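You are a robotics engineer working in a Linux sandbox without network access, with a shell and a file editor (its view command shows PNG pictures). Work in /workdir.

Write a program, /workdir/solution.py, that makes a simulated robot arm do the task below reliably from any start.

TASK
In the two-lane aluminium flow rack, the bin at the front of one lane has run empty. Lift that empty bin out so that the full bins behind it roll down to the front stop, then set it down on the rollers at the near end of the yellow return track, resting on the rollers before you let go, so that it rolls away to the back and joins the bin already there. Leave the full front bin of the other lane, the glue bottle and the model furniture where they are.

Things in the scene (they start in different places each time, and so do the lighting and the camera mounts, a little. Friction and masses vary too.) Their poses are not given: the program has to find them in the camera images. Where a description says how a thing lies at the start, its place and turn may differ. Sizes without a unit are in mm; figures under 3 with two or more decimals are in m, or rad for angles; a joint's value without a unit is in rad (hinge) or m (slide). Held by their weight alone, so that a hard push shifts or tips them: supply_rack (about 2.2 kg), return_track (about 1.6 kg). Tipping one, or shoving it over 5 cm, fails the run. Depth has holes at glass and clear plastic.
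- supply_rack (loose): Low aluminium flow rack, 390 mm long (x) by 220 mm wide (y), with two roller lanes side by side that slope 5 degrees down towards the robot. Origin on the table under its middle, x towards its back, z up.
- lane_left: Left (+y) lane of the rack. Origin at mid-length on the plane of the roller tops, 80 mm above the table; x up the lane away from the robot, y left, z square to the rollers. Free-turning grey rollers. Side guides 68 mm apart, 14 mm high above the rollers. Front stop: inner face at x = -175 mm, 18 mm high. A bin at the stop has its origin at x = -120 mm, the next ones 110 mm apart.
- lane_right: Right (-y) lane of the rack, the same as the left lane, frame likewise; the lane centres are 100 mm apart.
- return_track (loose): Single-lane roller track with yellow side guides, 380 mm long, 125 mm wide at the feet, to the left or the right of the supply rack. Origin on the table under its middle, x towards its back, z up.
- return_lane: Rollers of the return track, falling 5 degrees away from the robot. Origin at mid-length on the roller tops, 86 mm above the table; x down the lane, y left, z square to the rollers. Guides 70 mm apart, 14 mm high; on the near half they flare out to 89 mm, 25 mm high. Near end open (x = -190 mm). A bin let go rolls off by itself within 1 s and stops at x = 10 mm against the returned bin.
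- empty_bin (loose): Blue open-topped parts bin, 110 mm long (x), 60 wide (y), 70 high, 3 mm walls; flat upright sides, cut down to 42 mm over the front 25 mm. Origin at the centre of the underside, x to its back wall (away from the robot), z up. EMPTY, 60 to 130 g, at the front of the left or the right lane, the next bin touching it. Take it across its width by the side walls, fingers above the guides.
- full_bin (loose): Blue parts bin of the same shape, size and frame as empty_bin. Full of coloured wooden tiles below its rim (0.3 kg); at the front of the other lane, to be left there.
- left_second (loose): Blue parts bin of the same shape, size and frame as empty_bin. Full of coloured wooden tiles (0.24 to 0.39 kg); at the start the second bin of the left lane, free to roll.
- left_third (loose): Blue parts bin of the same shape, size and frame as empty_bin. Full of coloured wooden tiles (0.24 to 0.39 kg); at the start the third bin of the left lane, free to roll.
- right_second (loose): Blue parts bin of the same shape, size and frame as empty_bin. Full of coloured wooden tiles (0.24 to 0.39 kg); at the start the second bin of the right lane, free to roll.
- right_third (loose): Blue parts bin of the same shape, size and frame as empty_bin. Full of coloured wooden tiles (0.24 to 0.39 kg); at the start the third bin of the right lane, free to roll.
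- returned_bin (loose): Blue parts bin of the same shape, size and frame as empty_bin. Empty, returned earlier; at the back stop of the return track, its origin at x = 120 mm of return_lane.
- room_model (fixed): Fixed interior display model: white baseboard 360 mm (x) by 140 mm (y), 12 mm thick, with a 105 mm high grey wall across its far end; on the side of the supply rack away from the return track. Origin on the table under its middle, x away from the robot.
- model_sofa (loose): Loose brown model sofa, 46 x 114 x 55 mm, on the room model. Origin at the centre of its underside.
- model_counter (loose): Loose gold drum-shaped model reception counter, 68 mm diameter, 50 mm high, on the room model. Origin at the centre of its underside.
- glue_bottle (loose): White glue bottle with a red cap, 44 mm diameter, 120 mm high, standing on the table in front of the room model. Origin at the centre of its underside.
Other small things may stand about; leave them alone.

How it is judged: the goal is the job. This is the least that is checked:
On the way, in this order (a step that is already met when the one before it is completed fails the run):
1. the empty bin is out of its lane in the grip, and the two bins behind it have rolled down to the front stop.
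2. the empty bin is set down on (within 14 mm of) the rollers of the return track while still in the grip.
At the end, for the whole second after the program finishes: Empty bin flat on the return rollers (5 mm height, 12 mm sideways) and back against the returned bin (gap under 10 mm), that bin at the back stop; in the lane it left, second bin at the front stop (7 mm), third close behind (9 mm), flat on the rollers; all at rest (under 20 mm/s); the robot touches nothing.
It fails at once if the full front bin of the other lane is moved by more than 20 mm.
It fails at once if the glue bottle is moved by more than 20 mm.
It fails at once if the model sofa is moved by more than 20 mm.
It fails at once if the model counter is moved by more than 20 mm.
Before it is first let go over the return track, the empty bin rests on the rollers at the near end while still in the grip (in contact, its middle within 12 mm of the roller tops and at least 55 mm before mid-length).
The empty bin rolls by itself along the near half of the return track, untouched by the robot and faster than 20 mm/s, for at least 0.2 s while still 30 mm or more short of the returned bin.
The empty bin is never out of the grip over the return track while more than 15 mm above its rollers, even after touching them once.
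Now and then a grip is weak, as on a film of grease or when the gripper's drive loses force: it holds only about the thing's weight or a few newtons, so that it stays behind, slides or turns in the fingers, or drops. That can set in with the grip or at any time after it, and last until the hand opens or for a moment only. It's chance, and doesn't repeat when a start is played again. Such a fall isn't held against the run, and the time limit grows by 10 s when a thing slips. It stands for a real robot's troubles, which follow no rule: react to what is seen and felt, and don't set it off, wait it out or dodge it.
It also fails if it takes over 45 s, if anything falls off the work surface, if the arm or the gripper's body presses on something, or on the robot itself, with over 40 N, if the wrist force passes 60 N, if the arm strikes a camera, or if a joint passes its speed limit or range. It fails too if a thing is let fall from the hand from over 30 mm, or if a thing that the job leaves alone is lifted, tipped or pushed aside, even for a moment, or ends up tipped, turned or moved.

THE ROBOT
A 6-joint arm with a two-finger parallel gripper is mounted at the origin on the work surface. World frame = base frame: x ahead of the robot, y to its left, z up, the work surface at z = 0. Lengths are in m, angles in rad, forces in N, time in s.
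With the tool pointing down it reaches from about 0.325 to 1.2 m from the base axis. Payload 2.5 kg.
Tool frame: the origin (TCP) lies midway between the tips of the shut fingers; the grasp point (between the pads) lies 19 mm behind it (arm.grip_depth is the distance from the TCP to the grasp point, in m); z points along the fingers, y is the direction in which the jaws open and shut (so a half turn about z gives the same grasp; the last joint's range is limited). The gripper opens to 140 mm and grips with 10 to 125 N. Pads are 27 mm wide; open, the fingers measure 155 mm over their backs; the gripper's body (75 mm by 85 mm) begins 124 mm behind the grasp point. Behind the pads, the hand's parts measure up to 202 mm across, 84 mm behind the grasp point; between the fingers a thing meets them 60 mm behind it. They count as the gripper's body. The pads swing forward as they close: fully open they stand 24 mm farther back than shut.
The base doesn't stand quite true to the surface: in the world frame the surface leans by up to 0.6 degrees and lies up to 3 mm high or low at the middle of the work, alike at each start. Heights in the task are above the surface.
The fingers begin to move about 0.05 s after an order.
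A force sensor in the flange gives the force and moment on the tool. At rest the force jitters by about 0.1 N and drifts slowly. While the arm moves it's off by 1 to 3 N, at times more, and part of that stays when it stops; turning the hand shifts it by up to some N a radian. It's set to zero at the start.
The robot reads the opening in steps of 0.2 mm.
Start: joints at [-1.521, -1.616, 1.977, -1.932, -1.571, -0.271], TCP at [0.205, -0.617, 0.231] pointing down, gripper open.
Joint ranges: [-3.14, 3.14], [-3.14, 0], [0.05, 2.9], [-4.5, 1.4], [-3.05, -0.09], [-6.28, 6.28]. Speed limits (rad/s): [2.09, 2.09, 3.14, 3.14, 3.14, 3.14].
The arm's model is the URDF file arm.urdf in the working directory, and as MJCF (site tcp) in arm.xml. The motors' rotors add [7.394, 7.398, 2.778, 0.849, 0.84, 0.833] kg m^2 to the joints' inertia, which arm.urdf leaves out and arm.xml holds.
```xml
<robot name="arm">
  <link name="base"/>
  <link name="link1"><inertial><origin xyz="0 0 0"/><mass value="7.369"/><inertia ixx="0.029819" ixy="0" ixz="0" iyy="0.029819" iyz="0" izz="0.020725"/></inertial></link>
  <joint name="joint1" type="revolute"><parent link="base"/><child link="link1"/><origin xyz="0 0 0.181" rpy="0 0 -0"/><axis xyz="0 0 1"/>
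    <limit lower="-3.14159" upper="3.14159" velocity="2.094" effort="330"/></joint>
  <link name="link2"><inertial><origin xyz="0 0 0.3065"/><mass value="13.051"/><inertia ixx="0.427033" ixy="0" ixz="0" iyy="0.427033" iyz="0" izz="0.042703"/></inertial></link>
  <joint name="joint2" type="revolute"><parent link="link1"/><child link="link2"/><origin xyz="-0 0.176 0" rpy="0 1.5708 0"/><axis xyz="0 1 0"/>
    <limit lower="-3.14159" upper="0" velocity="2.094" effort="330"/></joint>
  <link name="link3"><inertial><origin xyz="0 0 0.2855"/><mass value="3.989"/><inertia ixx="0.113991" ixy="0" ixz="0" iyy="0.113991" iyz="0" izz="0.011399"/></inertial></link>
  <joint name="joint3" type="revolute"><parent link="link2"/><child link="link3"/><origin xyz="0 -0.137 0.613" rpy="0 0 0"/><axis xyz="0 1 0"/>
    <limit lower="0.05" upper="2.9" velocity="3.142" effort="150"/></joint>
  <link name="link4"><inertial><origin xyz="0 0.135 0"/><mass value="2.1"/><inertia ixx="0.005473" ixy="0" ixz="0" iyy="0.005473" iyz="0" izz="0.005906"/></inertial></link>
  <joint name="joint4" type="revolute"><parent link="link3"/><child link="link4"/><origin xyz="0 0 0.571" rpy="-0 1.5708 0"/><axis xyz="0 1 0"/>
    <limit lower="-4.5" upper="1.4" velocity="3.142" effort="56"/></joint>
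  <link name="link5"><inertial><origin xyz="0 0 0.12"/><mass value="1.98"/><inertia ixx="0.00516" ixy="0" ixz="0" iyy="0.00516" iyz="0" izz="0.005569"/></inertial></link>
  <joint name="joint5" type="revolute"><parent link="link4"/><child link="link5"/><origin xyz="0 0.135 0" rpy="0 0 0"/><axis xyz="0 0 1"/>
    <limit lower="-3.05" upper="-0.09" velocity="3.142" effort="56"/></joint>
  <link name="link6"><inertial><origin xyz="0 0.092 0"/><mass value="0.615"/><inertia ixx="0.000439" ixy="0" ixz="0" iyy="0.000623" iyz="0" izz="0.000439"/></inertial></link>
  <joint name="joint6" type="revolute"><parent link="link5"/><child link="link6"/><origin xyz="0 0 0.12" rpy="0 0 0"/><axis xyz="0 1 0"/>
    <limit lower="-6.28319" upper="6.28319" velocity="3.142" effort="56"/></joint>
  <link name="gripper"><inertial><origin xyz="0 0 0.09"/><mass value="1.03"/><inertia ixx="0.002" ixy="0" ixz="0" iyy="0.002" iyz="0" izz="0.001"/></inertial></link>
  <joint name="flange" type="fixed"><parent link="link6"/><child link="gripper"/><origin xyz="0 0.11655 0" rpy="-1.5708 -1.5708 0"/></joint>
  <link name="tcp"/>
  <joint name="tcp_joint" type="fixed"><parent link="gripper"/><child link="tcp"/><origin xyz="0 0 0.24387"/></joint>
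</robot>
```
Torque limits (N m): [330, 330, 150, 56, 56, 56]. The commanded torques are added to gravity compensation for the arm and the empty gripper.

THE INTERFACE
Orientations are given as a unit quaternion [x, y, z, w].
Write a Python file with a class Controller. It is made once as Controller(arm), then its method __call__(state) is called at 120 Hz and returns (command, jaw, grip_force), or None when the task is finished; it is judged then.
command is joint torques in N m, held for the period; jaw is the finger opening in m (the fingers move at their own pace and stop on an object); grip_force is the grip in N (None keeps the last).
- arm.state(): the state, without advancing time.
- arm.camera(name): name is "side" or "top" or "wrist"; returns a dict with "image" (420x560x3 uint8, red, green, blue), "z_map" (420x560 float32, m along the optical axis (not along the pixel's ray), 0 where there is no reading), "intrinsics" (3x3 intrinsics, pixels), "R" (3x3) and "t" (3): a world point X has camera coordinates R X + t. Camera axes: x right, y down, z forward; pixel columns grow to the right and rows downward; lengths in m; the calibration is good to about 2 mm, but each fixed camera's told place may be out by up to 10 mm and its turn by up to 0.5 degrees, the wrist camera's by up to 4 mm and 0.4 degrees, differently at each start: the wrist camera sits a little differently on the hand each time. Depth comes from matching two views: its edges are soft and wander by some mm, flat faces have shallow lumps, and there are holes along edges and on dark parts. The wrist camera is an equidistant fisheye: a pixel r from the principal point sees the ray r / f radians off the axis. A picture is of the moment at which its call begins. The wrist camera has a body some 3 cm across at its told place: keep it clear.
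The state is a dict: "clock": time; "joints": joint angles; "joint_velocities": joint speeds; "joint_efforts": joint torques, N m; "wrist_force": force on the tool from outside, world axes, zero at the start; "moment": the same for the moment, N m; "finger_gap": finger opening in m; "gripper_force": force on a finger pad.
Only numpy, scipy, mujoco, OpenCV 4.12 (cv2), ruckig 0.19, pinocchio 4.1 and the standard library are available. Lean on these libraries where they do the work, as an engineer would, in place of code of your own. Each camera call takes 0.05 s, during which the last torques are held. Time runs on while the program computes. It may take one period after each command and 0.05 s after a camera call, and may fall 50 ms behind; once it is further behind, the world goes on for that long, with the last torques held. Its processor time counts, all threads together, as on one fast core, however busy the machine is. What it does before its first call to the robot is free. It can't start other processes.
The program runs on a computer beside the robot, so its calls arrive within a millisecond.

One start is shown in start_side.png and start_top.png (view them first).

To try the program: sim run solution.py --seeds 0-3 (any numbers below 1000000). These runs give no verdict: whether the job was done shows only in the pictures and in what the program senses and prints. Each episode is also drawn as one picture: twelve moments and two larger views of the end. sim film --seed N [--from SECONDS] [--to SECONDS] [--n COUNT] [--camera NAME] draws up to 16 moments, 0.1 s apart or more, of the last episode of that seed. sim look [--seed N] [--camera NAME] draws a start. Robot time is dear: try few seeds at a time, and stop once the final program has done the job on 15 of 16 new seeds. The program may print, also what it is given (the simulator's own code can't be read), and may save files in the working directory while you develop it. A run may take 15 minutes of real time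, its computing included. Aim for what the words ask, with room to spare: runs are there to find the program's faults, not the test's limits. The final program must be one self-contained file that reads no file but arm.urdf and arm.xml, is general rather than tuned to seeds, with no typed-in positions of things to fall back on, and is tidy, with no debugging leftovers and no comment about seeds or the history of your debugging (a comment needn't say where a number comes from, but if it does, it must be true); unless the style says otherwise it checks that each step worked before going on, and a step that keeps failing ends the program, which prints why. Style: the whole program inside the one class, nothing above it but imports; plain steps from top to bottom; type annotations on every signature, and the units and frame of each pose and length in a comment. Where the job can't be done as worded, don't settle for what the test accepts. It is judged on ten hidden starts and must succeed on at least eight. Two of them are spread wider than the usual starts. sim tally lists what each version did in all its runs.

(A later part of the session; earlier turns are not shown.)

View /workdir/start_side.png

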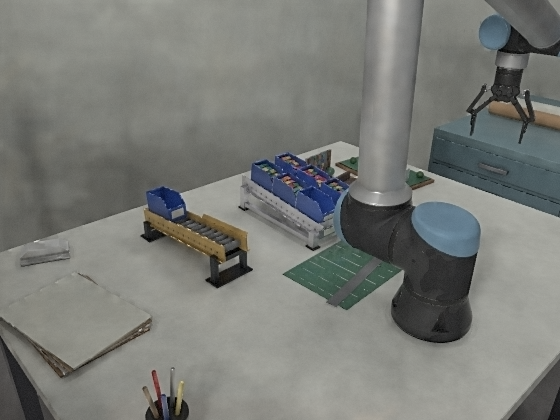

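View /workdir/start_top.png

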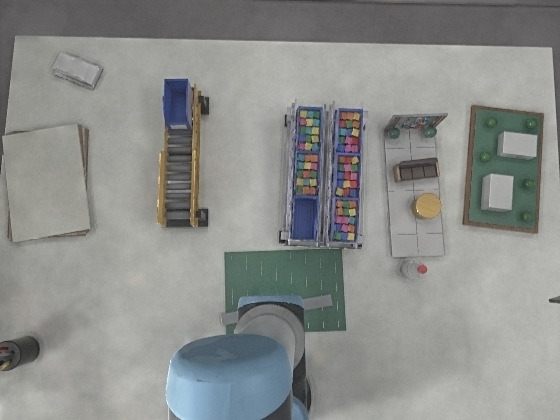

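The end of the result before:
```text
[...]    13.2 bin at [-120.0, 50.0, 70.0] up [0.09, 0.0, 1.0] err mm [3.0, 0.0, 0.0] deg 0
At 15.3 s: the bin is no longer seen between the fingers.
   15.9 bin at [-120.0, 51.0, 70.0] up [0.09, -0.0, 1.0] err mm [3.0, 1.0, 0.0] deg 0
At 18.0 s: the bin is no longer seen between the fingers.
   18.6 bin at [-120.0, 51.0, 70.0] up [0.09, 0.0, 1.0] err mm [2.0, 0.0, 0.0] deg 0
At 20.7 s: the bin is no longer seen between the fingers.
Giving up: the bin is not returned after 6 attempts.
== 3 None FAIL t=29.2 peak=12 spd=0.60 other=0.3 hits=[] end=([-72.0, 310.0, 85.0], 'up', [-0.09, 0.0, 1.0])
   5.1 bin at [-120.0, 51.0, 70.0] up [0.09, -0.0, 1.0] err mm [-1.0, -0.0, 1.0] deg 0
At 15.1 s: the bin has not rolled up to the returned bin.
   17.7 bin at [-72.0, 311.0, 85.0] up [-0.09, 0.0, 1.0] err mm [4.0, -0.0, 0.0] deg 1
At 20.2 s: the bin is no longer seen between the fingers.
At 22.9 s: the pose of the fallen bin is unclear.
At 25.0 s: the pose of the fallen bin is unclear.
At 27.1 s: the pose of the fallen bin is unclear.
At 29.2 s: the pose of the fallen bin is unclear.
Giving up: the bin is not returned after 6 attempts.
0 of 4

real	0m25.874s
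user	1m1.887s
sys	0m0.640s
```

```bash
cd /workdir; cat > t.py <<'E'
import pickle,numpy as np,solution,mock
class A:
    def state(s): return dict(clock=0.,joints=np.array([-1.521, -1.616, 1.977, -1.932, -1.571, -0.271]),joint_velocities=np.zeros(6))
c=solution.Controller(A())
def sc(c,v,pose):
    blue=v['points'][v['blue']]; near=blue[c.inside(blue,pose,c.BIN_LOW-.01,c.BIN_HIGH+.01)]
    p,e=c.fit(c.bin_shape,near,v['eye'],pose,.01); return np.round([e,*c.bin_match(v,p)],2)
for t in ('32604','2775','15683'):
    o=pickle.load(open(f'd/r_{t}.pkl','rb'))
    for v in o['views'][5:-1:5]:
        c.camera_shift=v['shift']; w=c.develop(dict(v),'wrist'); print(sc(c,w,v['hand']@v['held']),end=' ')
    v=o['views'][2]; w=c.develop(dict(v),'wrist'); y=w['points'][w['yellow']]; g=y[c.inside(y,v['track'],(-0.24, -0.08, -0.005), (0.2, 0.08, 0.045))]
    print('guides',c.fit(c.guide_shape,g,w['eye'],v['track'],.02)[1])
class C(solution.Controller):
    def refit_bin(c,v,g):
        print('%.1f'%arm.d.time,sc(c,v,arm.bp('empty')),mock.desc(np.linalg.inv(arm.trk)@arm.bp('empty'))); return super().refit_bin(v,g)
arm=mock.Arm(1,None); c=C(arm)
while arm.d.time<17.2:
    r=c(arm.state())
    if r is None: break
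    arm.tau,arm.jaw,arm.gf=r; arm.step()
E
python t.py
```

```text
[0.95 0.79 0.02] [0.97 0.76 0.02] [0.97 0.77 0.02] [0.97 0.79 0.02] guides 0.9114285714285715
[0.97 0.78 0.02] [0.97 0.79 0.02] [0.96 0.78 0.02] [0.97 0.78 0.02] guides 0.9185714285714286
[0.95 0.78 0.02] [0.96 0.76 0.02] [0.96 0.77 0.02] guides 0.8885714285714286
3.6 [0.93 0.79 0.01] ([-20.0, 235.0, -18.0], 'up', [0.17, -0.01, 0.98])
4.0 [0.93 0.71 0.01] ([-20.0, 235.0, -18.0], 'up', [0.17, -0.01, 0.98])
5.3 [0.91 0.48 0.01] ([-20.0, 236.0, -18.0], 'up', [0.17, -0.0, 0.98])
5.7 [0.91 0.48 0.  ] ([-22.0, 236.0, -6.0], 'up', [0.17, -0.0, 0.98])
6.4 [0.94 0.5  0.01] ([-39.0, 235.0, 93.0], 'up', [0.17, -0.0, 0.98])
6.5 [0.95 0.5  0.01] ([-39.0, 235.0, 93.0], 'up', [0.17, -0.0, 0.98])
6.6 [0.94 0.5  0.  ] ([-39.0, 235.0, 94.0], 'up', [0.17, -0.0, 0.98])
6.6 [0.95 0.5  0.  ] ([-39.0, 235.0, 93.0], 'up', [0.17, -0.0, 0.98])
6.8 [0.94 0.5  0.  ] ([-41.0, 229.0, 93.0], 'up', [0.17, -0.0, 0.99])
6.9 [0.94 0.5  0.  ] ([-51.0, 196.0, 92.0], 'up', [0.14, -0.0, 0.99])
7.1 [0.94 0.49 0.01] ([-66.0, 143.0, 91.0], 'up', [0.11, -0.0, 0.99])
7.2 [0.94 0.49 0.02] ([-82.0, 89.0, 89.0], 'up', [0.07, -0.0, 1.0])
7.4 [0.94 0.5  0.02] ([-97.0, 37.0, 88.0], 'up', [0.03, -0.0, 1.0])
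7.6 [0.95 0.5  0.02] ([-106.0, 5.0, 87.0], 'up', [0.0, 0.0, 1.0])
7.7 [0.95 0.5  0.02] ([-108.0, -0.0, 87.0], 'up', [-0.0, 0.0, 1.0])
7.9 [0.95 0.5  0.02] ([-107.0, -0.0, 81.0], 'up', [-0.0, 0.0, 1.0])
8.0 [0.95 0.5  0.02] ([-102.0, 0.0, 53.0], 'up', [-0.0, -0.0, 1.0])
8.2 [0.94 0.5  0.02] ([-98.0, 0.0, 33.0], 'up', [-0.0, -0.0, 1.0])
8.4 [0.94 0.51 0.02] ([-98.0, 0.0, 32.0], 'up', [-0.0, -0.0, 1.0])
8.9 [0.94 0.5  0.02] ([-99.0, 0.0, 8.0], 'up', [-0.0, 0.0, 1.0])
9.5 [0.95 0.51 0.02] ([-98.0, 0.0, 0.0], 'up', [-0.0, -0.0, 1.0])
10.9 [0.94 0.84 0.02] ([10.0, 0.0, -0.0], 'up', [-0.0, -0.0, 1.0])
11.2 [0.94 0.84 0.02] ([10.0, 0.0, -0.0], 'up', [-0.0, -0.0, 1.0])
11.5 [0.94 0.83 0.02] ([10.0, 0.0, -0.0], 'up', [-0.0, -0.0, 1.0])
11.8 [0.94 0.82 0.02] ([10.0, 0.0, -0.0], 'up', [-0.0, -0.0, 1.0])
12.1 [0.94 0.84 0.02] ([10.0, 0.0, -0.0], 'up', [-0.0, -0.0, 1.0])
12.4 [0.94 0.84 0.02] ([10.0, 0.0, -0.0], 'up', [-0.0, -0.0, 1.0])
12.7 [0.94 0.84 0.02] ([10.0, 0.0, -0.0], 'up', [-0.0, -0.0, 1.0])
13.0 [0.94 0.83 0.02] ([10.0, 0.0, -0.0], 'up', [-0.0, -0.0, 1.0])
13.3 [0.94 0.85 0.02] ([10.0, 0.0, -0.0], 'up', [-0.0, -0.0, 1.0])
13.6 [0.94 0.83 0.02] ([10.0, 0.0, -0.0], 'up', [-0.0, -0.0, 1.0])
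At 13.9 s: the bin has not rolled up to the returned bin.
14.5 [0.92 0.73 0.06] ([10.0, 0.0, -0.0], 'up', [-0.0, -0.0, 1.0])
16.1 [0.89 0.42 0.03] ([10.0, 0.0, -0.0], 'up', [-0.0, -0.0, 1.0])
At 17.0 s: the bin is no longer seen between the fingers.
```

```bash
cd /workdir; python - <<'E'
s=open('mock.py').read()
s=s.replace("""g=box((0,0,.05),(.0375,.0425,.05),DK,'name="body"')""","""g=box((0,0,.05),(.0375,.0425,.05),DK,'name="body" group="3"')+box((0,0,.05),(.012,.0425,.05),DK,'contype="0" conaffinity="0"')""")
open('mock.py','w').write(s)
E
export OMP_NUM_THREADS=1 OPENBLAS_NUM_THREADS=1; python mock.py none 0-3; time python mock.py drop 0-23
```

```text
== 0 None OK t=13.2 peak=9 spd=0.63 other=0.3 hits=[] end=
   5.5 bin at [-120.0, -48.0, 70.0] up [0.09, -0.0, 1.0] err mm [-1.0, -0.0, 2.0] deg 0
== 1 None OK t=11.2 peak=13 spd=0.47 other=0.3 hits=[] end=
   4.0 bin at [-120.0, -51.0, 70.0] up [0.09, 0.0, 1.0] err mm [-1.0, 0.0, -0.0] deg 0
== 2 None OK t=12.4 peak=10 spd=0.58 other=0.3 hits=[] end=
   5.1 bin at [-120.0, 49.0, 70.0] up [0.09, 0.0, 1.0] err mm [1.0, 1.0, 0.0] deg 0
== 3 None OK t=12.4 peak=17 spd=0.60 other=0.3 hits=[] end=
   5.1 bin at [-120.0, 51.0, 70.0] up [0.09, -0.0, 1.0] err mm [-2.0, -0.0, 1.0] deg 0
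4 of 4
== 0 [2.98, 99.0, 0.4, 0.0] OK t=20.8 peak=9 spd=0.63 other=0.3 hits=[] end=
   5.5 bin at [-120.0, -48.0, 70.0] up [0.09, -0.0, 1.0] err mm [-1.0, -0.0, 2.0] deg 0
At 9.9 s: the bin is no longer seen between the fingers.
   13.8 bin at [143.0, 343.0, 85.0] up [-0.09, 0.0, 1.0] err mm [-2.0, -0.0, 2.0] deg 0
== 1 [2.26, 99.0, 0.4, 1.0] OK t=18.5 peak=13 spd=0.47 other=0.3 hits=[] end=
   4.0 bin at [-120.0, -51.0, 70.0] up [0.09, 0.0, 1.0] err mm [-1.0, 0.0, -0.0] deg 0
At 7.6 s: the bin is not in the grip.
   11.5 bin at [-103.0, -292.0, 85.0] up [-0.09, 0.0, 1.0] err mm [-2.0, 0.0, -1.0] deg 0
== 2 [2.52, 99.0, 0.4, 1.0] OK t=19.8 peak=10 spd=0.58 other=0.3 hits=[] end=
   5.1 bin at [-120.0, 49.0, 70.0] up [0.09, 0.0, 1.0] err mm [1.0, 1.0, 0.0] deg 0
At 9.0 s: the bin is not in the grip.
   12.8 bin at [16.0, 299.0, 85.0] up [-0.09, -0.0, 1.0] err mm [1.0, 1.0, 1.0] deg 0
== 3 [1.87, 99.0, 0.4, 1.0] OK t=34.8 peak=17 spd=0.60 other=0.3 hits=[] end=
   5.1 bin at [-120.0, 51.0, 70.0] up [0.09, -0.0, 1.0] err mm [-2.0, -0.0, 1.0] deg 0
At 8.4 s: the bin is not in the grip.
   12.5 bin at [-180.0, 213.0, -0.0] up [-0.0, 0.0, 1.0] err mm [-2.0, -1.0, 1.0] deg 0
At 16.9 s: the bin must be stood on the table and gripped anew.
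   24.3 bin at [-408.0, 340.0, -0.0] up [-0.0, 0.0, 1.0] err mm [1.0, 2.0, 1.0] deg 1
== 4 [1.33, 99.0, 0.4, 1.0] OK t=17.5 peak=15 spd=0.63 other=0.3 hits=[] end=
   5.8 bin at [-120.0, -50.0, 70.0] up [0.09, 0.0, 1.0] err mm [1.0, 0.0, -1.0] deg 0
At 8.4 s: the bin is not in the grip.
   9.7 bin at [-133.0, -50.0, 139.0] up [0.09, 0.0, 1.0] err mm [1.0, 1.0, -0.0] deg 1
== 5 [0.8, 99.0, 0.4, 0.0] FAIL t=14.6 peak=12 spd=0.63 other=0.3 hits=[] end=([-357.0, -54.0, 70.0], 'up', [0.0, -0.0, -1.0])
   5.4 bin at [-120.0, -51.0, 70.0] up [0.09, 0.0, 1.0] err mm [0.0, -1.0, -0.0] deg 1
At 7.9 s: the bin is not in the grip.
At 11.6 s: the pose of the fallen bin is unclear.
   13.7 bin at [-357.0, -54.0, 70.0] up [0.0, -0.0, -1.0] err mm [0.0, 1.0, -0.0] deg 0
At 13.7 s: there is no room for the fingers round the bin.
   14.0 bin at [-357.0, -54.0, 70.0] up [0.0, -0.0, -1.0] err mm [0.0, 0.0, -0.0] deg 2
At 14.0 s: there is no room for the fingers round the bin.
   14.2 bin at [-357.0, -54.0, 70.0] up [0.0, -0.0, -1.0] err mm [0.0, -3.0, -0.0] deg 0
At 14.2 s: there is no room for the fingers round the bin.
   14.6 bin at [-357.0, -54.0, 70.0] up [0.0, -0.0, -1.0] err mm [0.0, 0.0, 0.0] deg 1
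At 14.6 s: there is no room for the fingers round the bin.
Giving up: the bin is not returned after 6 attempts.
== 6 [1.03, 99.0, 0.4, 1.0] FAIL t=10.9 peak=14 spd=0.53 other=0.3 hits=[] end=([-367.0, -19.0, 70.0], 'up', [0.0, 0.0, -1.0])
   4.1 bin at [-120.0, -48.0, 70.0] up [0.09, -0.0, 1.0] err mm [-1.0, 0.0, -2.0] deg 0
At 6.6 s: the bin is not in the grip.
   10.2 bin at [-367.0, -19.0, 70.0] up [0.0, -0.0, -1.0] err mm [1.0, -0.0, 2.0] deg 0
At 10.2 s: there is no room for the fingers round the bin.
   10.4 bin at [-367.0, -19.0, 70.0] up [0.0, 0.0, -1.0] err mm [1.0, -1.0, 2.0] deg 0
At 10.4 s: there is no room for the fingers round the bin.
   10.6 bin at [-367.0, -19.0, 70.0] up [0.0, 0.0, -1.0] err mm [1.0, -1.0, 2.0] deg 1
At 10.6 s: there is no room for the fingers round the bin.
   10.7 bin at [-367.0, -19.0, 70.0] up [0.0, 0.0, -1.0] err mm [1.0, -1.0, 2.0] deg 0
At 10.7 s: there is no room for the fingers round the bin.
   10.8 bin at [-367.0, -19.0, 70.0] up [0.0, -0.0, -1.0] err mm [1.0, -1.0, 2.0] deg 0
At 10.8 s: there is no room for the fingers round the bin.
Giving up: the bin is not returned after 6 attempts.
== 7 [1.74, 99.0, 0.4, 0.0] OK t=17.5 peak=25 spd=0.58 other=1.7 hits=[] end=
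   5.3 bin at [-120.0, -49.0, 70.0] up [0.09, -0.0, 1.0] err mm [-2.0, -1.0, -1.0] deg 1
At 8.3 s: the bin has shifted in the fingers; making up for it.
At 8.4 s: the bin or the hand touched something on the way.
At 8.5 s: the bin is not in the grip.
   9.8 bin at [-126.0, 42.0, 140.0] up [0.37, -0.48, 0.79] err mm [-3.0, -0.0, -1.0] deg 1
== 8 [1.0, 99.0, 0.4, 1.0] FAIL t=16.4 peak=16 spd=0.63 other=0.3 hits=[] end=([-326.0, 46.0, 70.0], 'up', [0.0, 0.0, -1.0])
   5.3 bin at [-120.0, 48.0, 70.0] up [0.09, 0.0, 1.0] err mm [-0.0, -1.0, -1.0] deg 0
At 7.8 s: the bin is not in the grip.
   11.5 bin at [-326.0, 46.0, 70.0] up [0.0, -0.0, -1.0] err mm [1.0, 0.0, 1.0] deg 0
At 11.5 s: there is no room for the fingers round the bin.
   11.8 bin at [-326.0, 46.0, 70.0] up [0.0, -0.0, -1.0] err mm [1.0, 1.0, 1.0] deg 1
At 11.8 s: there is no room for the fingers round the bin.
   14.0 bin at [-326.0, 46.0, 70.0] up [0.0, -0.0, -1.0] err mm [1.0, -0.0, 1.0] deg 1
At 14.0 s: there is no room for the fingers round the bin.
   14.2 bin at [-326.0, 46.0, 70.0] up [0.0, -0.0, -1.0] err mm [1.0, -1.0, 1.0] deg 0
At 14.2 s: there is no room for the fingers round the bin.
At 16.4 s: the pose of the fallen bin is unclear.
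Giving up: the bin is not returned after 6 attempts.
== 9 [1.27, 99.0, 0.4, 0.0] OK t=15.8 peak=11 spd=0.50 other=0.3 hits=[] end=
   4.1 bin at [-120.0, -50.0, 70.0] up [0.09, 0.0, 1.0] err mm [-1.0, -0.0, 2.0] deg 0
At 7.0 s: the bin is not in the grip.
   8.7 bin at [-130.0, -51.0, 139.0] up [0.09, 0.0, 1.0] err mm [-1.0, -0.0, 2.0] deg 0
== 10 [0.96, 99.0, 0.4, 1.0] OK t=21.4 peak=11 spd=0.65 other=0.3 hits=[] end=
   5.5 bin at [-120.0, -50.0, 70.0] up [0.09, 0.0, 1.0] err mm [-1.0, 0.0, -1.0] deg 0
At 8.1 s: the bin is not in the grip.
   11.8 bin at [-289.0, -36.0, -0.0] up [-0.0, 0.0, 1.0] err mm [-1.0, 0.0, -1.0] deg 0
== 11 [1.07, 99.0, 0.4, 1.0] FAIL t=18.9 peak=14 spd=0.50 other=0.3 hits=[] end=([-353.0, 18.0, 70.0], 'up', [0.0, 0.0, -1.0])
   4.3 bin at [-120.0, 49.0, 70.0] up [0.09, 0.0, 1.0] err mm [-0.0, 0.0, 1.0] deg 0
At 6.8 s: the bin is not in the grip.
At 10.5 s: the pose of the fallen bin is unclear.
At 12.6 s: the pose of the fallen bin is unclear.
At 14.7 s: the pose of the fallen bin is unclear.
At 16.8 s: the pose of the fallen bin is unclear.
At 18.9 s: the pose of the fallen bin is unclear.
Giving up: the bin is not returned after 6 attempts.
== 12 [1.6, 99.0, 0.4, 0.0] FAIL t=20.9 peak=10 spd=0.66 other=0.3 hits=[] end=([-127.0, 188.0, 70.0], 'up', [0.0, 0.0, -1.0])
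   5.5 bin at [-120.0, 52.0, 70.0] up [0.09, -0.0, 1.0] err mm [-3.0, -1.0, -1.0] deg 1
At 8.4 s: the bin has shifted in the fingers; making up for it.
At 8.5 s: the bin is not in the grip.
At 12.5 s: the pose of the fallen bin is unclear.
At 14.6 s: the pose of the fallen bin is unclear.
At 16.7 s: the pose of the fallen bin is unclear.
At 18.8 s: the pose of the fallen bin is unclear.
At 20.9 s: the pose of the fallen bin is unclear.
Giving up: the bin is not returned after 6 attempts.
== 13 [1.66, 99.0, 0.4, 0.0] OK t=32.5 peak=13 spd=0.68 other=0.3 hits=[] end=
   5.6 bin at [-120.0, -51.0, 70.0] up [0.09, 0.0, 1.0] err mm [-0.0, 0.0, 1.0] deg 0
At 8.7 s: the bin is no longer seen between the fingers.
   12.5 bin at [-132.0, 22.0, 139.0] up [0.09, 0.72, 0.69] err mm [0.0, 1.0, -1.0] deg 1
At 16.4 s: the bin must be stood on the table and gripped anew.
   24.0 bin at [-294.0, 196.0, -0.0] up [-0.0, 0.0, 1.0] err mm [-1.0, -0.0, 1.0] deg 1
== 14 [3.02, 99.0, 0.4, 0.0] OK t=19.5 peak=9 spd=0.48 other=0.3 hits=[] end=
   4.0 bin at [-120.0, -51.0, 70.0] up [0.09, 0.0, 1.0] err mm [-1.0, 1.0, -1.0] deg 0
At 8.4 s: the bin has shifted in the fingers; making up for it.
At 8.5 s: the bin has shifted in the fingers; making up for it.
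At 8.7 s: the bin has shifted in the fingers; making up for it.
At 8.7 s: the bin is not in the grip.
   12.5 bin at [-1.0, -340.0, 85.0] up [-0.09, -0.0, 1.0] err mm [-1.0, 1.0, -1.0] deg 0
== 15 [2.02, 99.0, 0.4, 0.0] OK t=21.0 peak=9 spd=0.66 other=0.3 hits=[] end=
   5.7 bin at [-120.0, -50.0, 70.0] up [0.09, 0.0, 1.0] err mm [0.0, 0.0, 0.0] deg 0
At 9.2 s: the bin is no longer seen between the fingers.
   13.2 bin at [-131.0, 157.0, -0.0] up [-0.0, 0.0, 1.0] err mm [0.0, 0.0, 0.0] deg 0
== 16 [1.81, 99.0, 0.4, 0.0] FAIL t=36.6 peak=15 spd=0.72 other=0.4 hits=[] end=([-146.0, 207.0, 70.0], 'up', [0.0, -0.0, -1.0])
   5.6 bin at [-120.0, -51.0, 70.0] up [0.09, 0.0, 1.0] err mm [-2.0, -0.0, 2.0] deg 0
At 8.8 s: the bin has shifted in the fingers; making up for it.
At 9.0 s: the bin is not in the grip.
At 13.1 s: the pose of the fallen bin is unclear.
At 15.2 s: the pose of the fallen bin is unclear.
   17.3 bin at [-144.0, 203.0, 70.0] up [0.0, 0.0, -1.0] err mm [-29.0, 4.0, 53.0] deg 90
At 21.6 s: the bin is no longer seen between the fingers.
   24.4 bin at [-145.0, 206.0, 70.0] up [0.0, -0.0, -1.0] err mm [-29.0, -1.0, 53.0] deg 90
At 28.7 s: the bin is no longer seen between the fingers.
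   31.6 bin at [-146.0, 207.0, 70.0] up [0.0, -0.0, -1.0] err mm [-27.0, -4.0, 53.0] deg 90
At 36.0 s: the bin is no longer seen between the fingers.
Giving up: the bin is not returned after 6 attempts.
== 17 [1.44, 99.0, 0.4, 1.0] OK t=19.9 peak=13 spd=0.61 other=0.3 hits=['padr:b11'] end=
   5.3 bin at [-120.0, -51.0, 70.0] up [0.09, 0.0, 1.0] err mm [-1.0, -1.0, -1.0] deg 1
At 8.1 s: the bin is not in the grip.
   11.7 bin at [-147.0, -63.0, 129.0] up [0.09, -0.58, 0.81] err mm [-1.0, -0.0, -1.0] deg 0
== 18 [3.37, 99.0, 0.4, 0.0] OK t=13.6 peak=5 spd=0.62 other=0.3 hits=[] end=
   5.5 bin at [-120.0, 50.0, 70.0] up [0.09, 0.0, 1.0] err mm [1.0, 0.0, -1.0] deg 0
== 19 [2.46, 99.0, 0.4, 0.0] OK t=20.3 peak=14 spd=0.61 other=0.3 hits=[] end=
   5.4 bin at [-120.0, 49.0, 70.0] up [0.09, 0.0, 1.0] err mm [1.0, 0.0, -1.0] deg 0
At 9.2 s: the bin has shifted in the fingers; making up for it.
At 9.3 s: the bin is not in the grip.
   13.2 bin at [34.0, 385.0, 85.0] up [-0.09, -0.0, 1.0] err mm [0.0, 0.0, -1.0] deg 0
== 20 [1.41, 99.0, 0.4, 0.0] OK t=32.7 peak=15 spd=0.64 other=0.3 hits=[] end=
   4.9 bin at [-120.0, 51.0, 70.0] up [0.09, -0.0, 1.0] err mm [1.0, 0.0, 1.0] deg 0
At 7.6 s: the bin has shifted in the fingers; making up for it.
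At 7.7 s: the bin is not in the grip.
   11.3 bin at [-144.0, 70.0, 131.0] up [0.09, 0.66, 0.74] err mm [3.0, 1.0, -4.0] deg 3
At 15.2 s: the bin must be stood on the table and gripped anew.
   22.5 bin at [-301.0, 362.0, -0.0] up [-0.0, 0.0, 1.0] err mm [-0.0, -1.0, 1.0] deg 1
== 21 [2.42, 99.0, 0.4, 1.0] FAIL t=20.6 peak=19 spd=0.45 other=0.3 hits=[] end=([-62.0, -363.0, 33.0], 'up', [-0.05, -1.0, -0.0])
   4.2 bin at [-120.0, -48.0, 70.0] up [0.09, -0.0, 1.0] err mm [3.0, 0.0, 1.0] deg 0
At 8.0 s: the bin is not in the grip.
At 12.1 s: the pose of the fallen bin is unclear.
At 14.2 s: the pose of the fallen bin is unclear.
At 16.3 s: the pose of the fallen bin is unclear.
At 18.4 s: the pose of the fallen bin is unclear.
At 20.5 s: the pose of the fallen bin is unclear.
Giving up: the bin is not returned after 6 attempts.
== 22 [1.85, 99.0, 0.4, 0.0] OK t=20.3 peak=8 spd=0.59 other=0.3 hits=[] end=
   5.2 bin at [-120.0, 48.0, 70.0] up [0.09, 0.0, 1.0] err mm [2.0, 1.0, -3.0] deg 0
At 8.4 s: the bin has shifted in the fingers; making up for it.
At 8.5 s: the bin is not in the grip.
   12.5 bin at [-70.0, 220.0, -0.0] up [-0.0, 0.0, 1.0] err mm [3.0, 0.0, -3.0] deg 0
== 23 [0.8, 99.0, 0.4, 0.0] FAIL t=17.1 peak=9 spd=0.48 other=0.3 hits=[] end=([-365.0, -46.0, 70.0], 'up', [0.0, 0.0, -1.0])
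   4.1 bin at [-120.0, -52.0, 70.0] up [0.09, 0.0, 1.0] err mm [2.0, -0.0, -1.0] deg 0
At 6.7 s: the bin is not in the grip.
   10.4 bin at [-365.0, -46.0, 70.0] up [0.0, 0.0, -1.0] err mm [-2.0, -2.0, 1.0] deg 0
At 10.4 s: there is no room for the fingers round the bin.
   10.6 bin at [-365.0, -46.0, 70.0] up [0.0, 0.0, -1.0] err mm [-2.0, -3.0, 1.0] deg 1
At 10.6 s: there is no room for the fingers round the bin.
At 12.8 s: the pose of the fallen bin is unclear.
At 14.9 s: the pose of the fallen bin is unclear.
   17.0 bin at [-365.0, -46.0, 70.0] up [0.0, 0.0, -1.0] err mm [-2.0, -3.0, 1.0] deg 0
At 17.1 s: there is no room for the fingers round the bin.
Giving up: the bin is not returned after 6 attempts.
16 of 24

real	0m58.235s
user	3m42.439s
sys	0m0.970s
```

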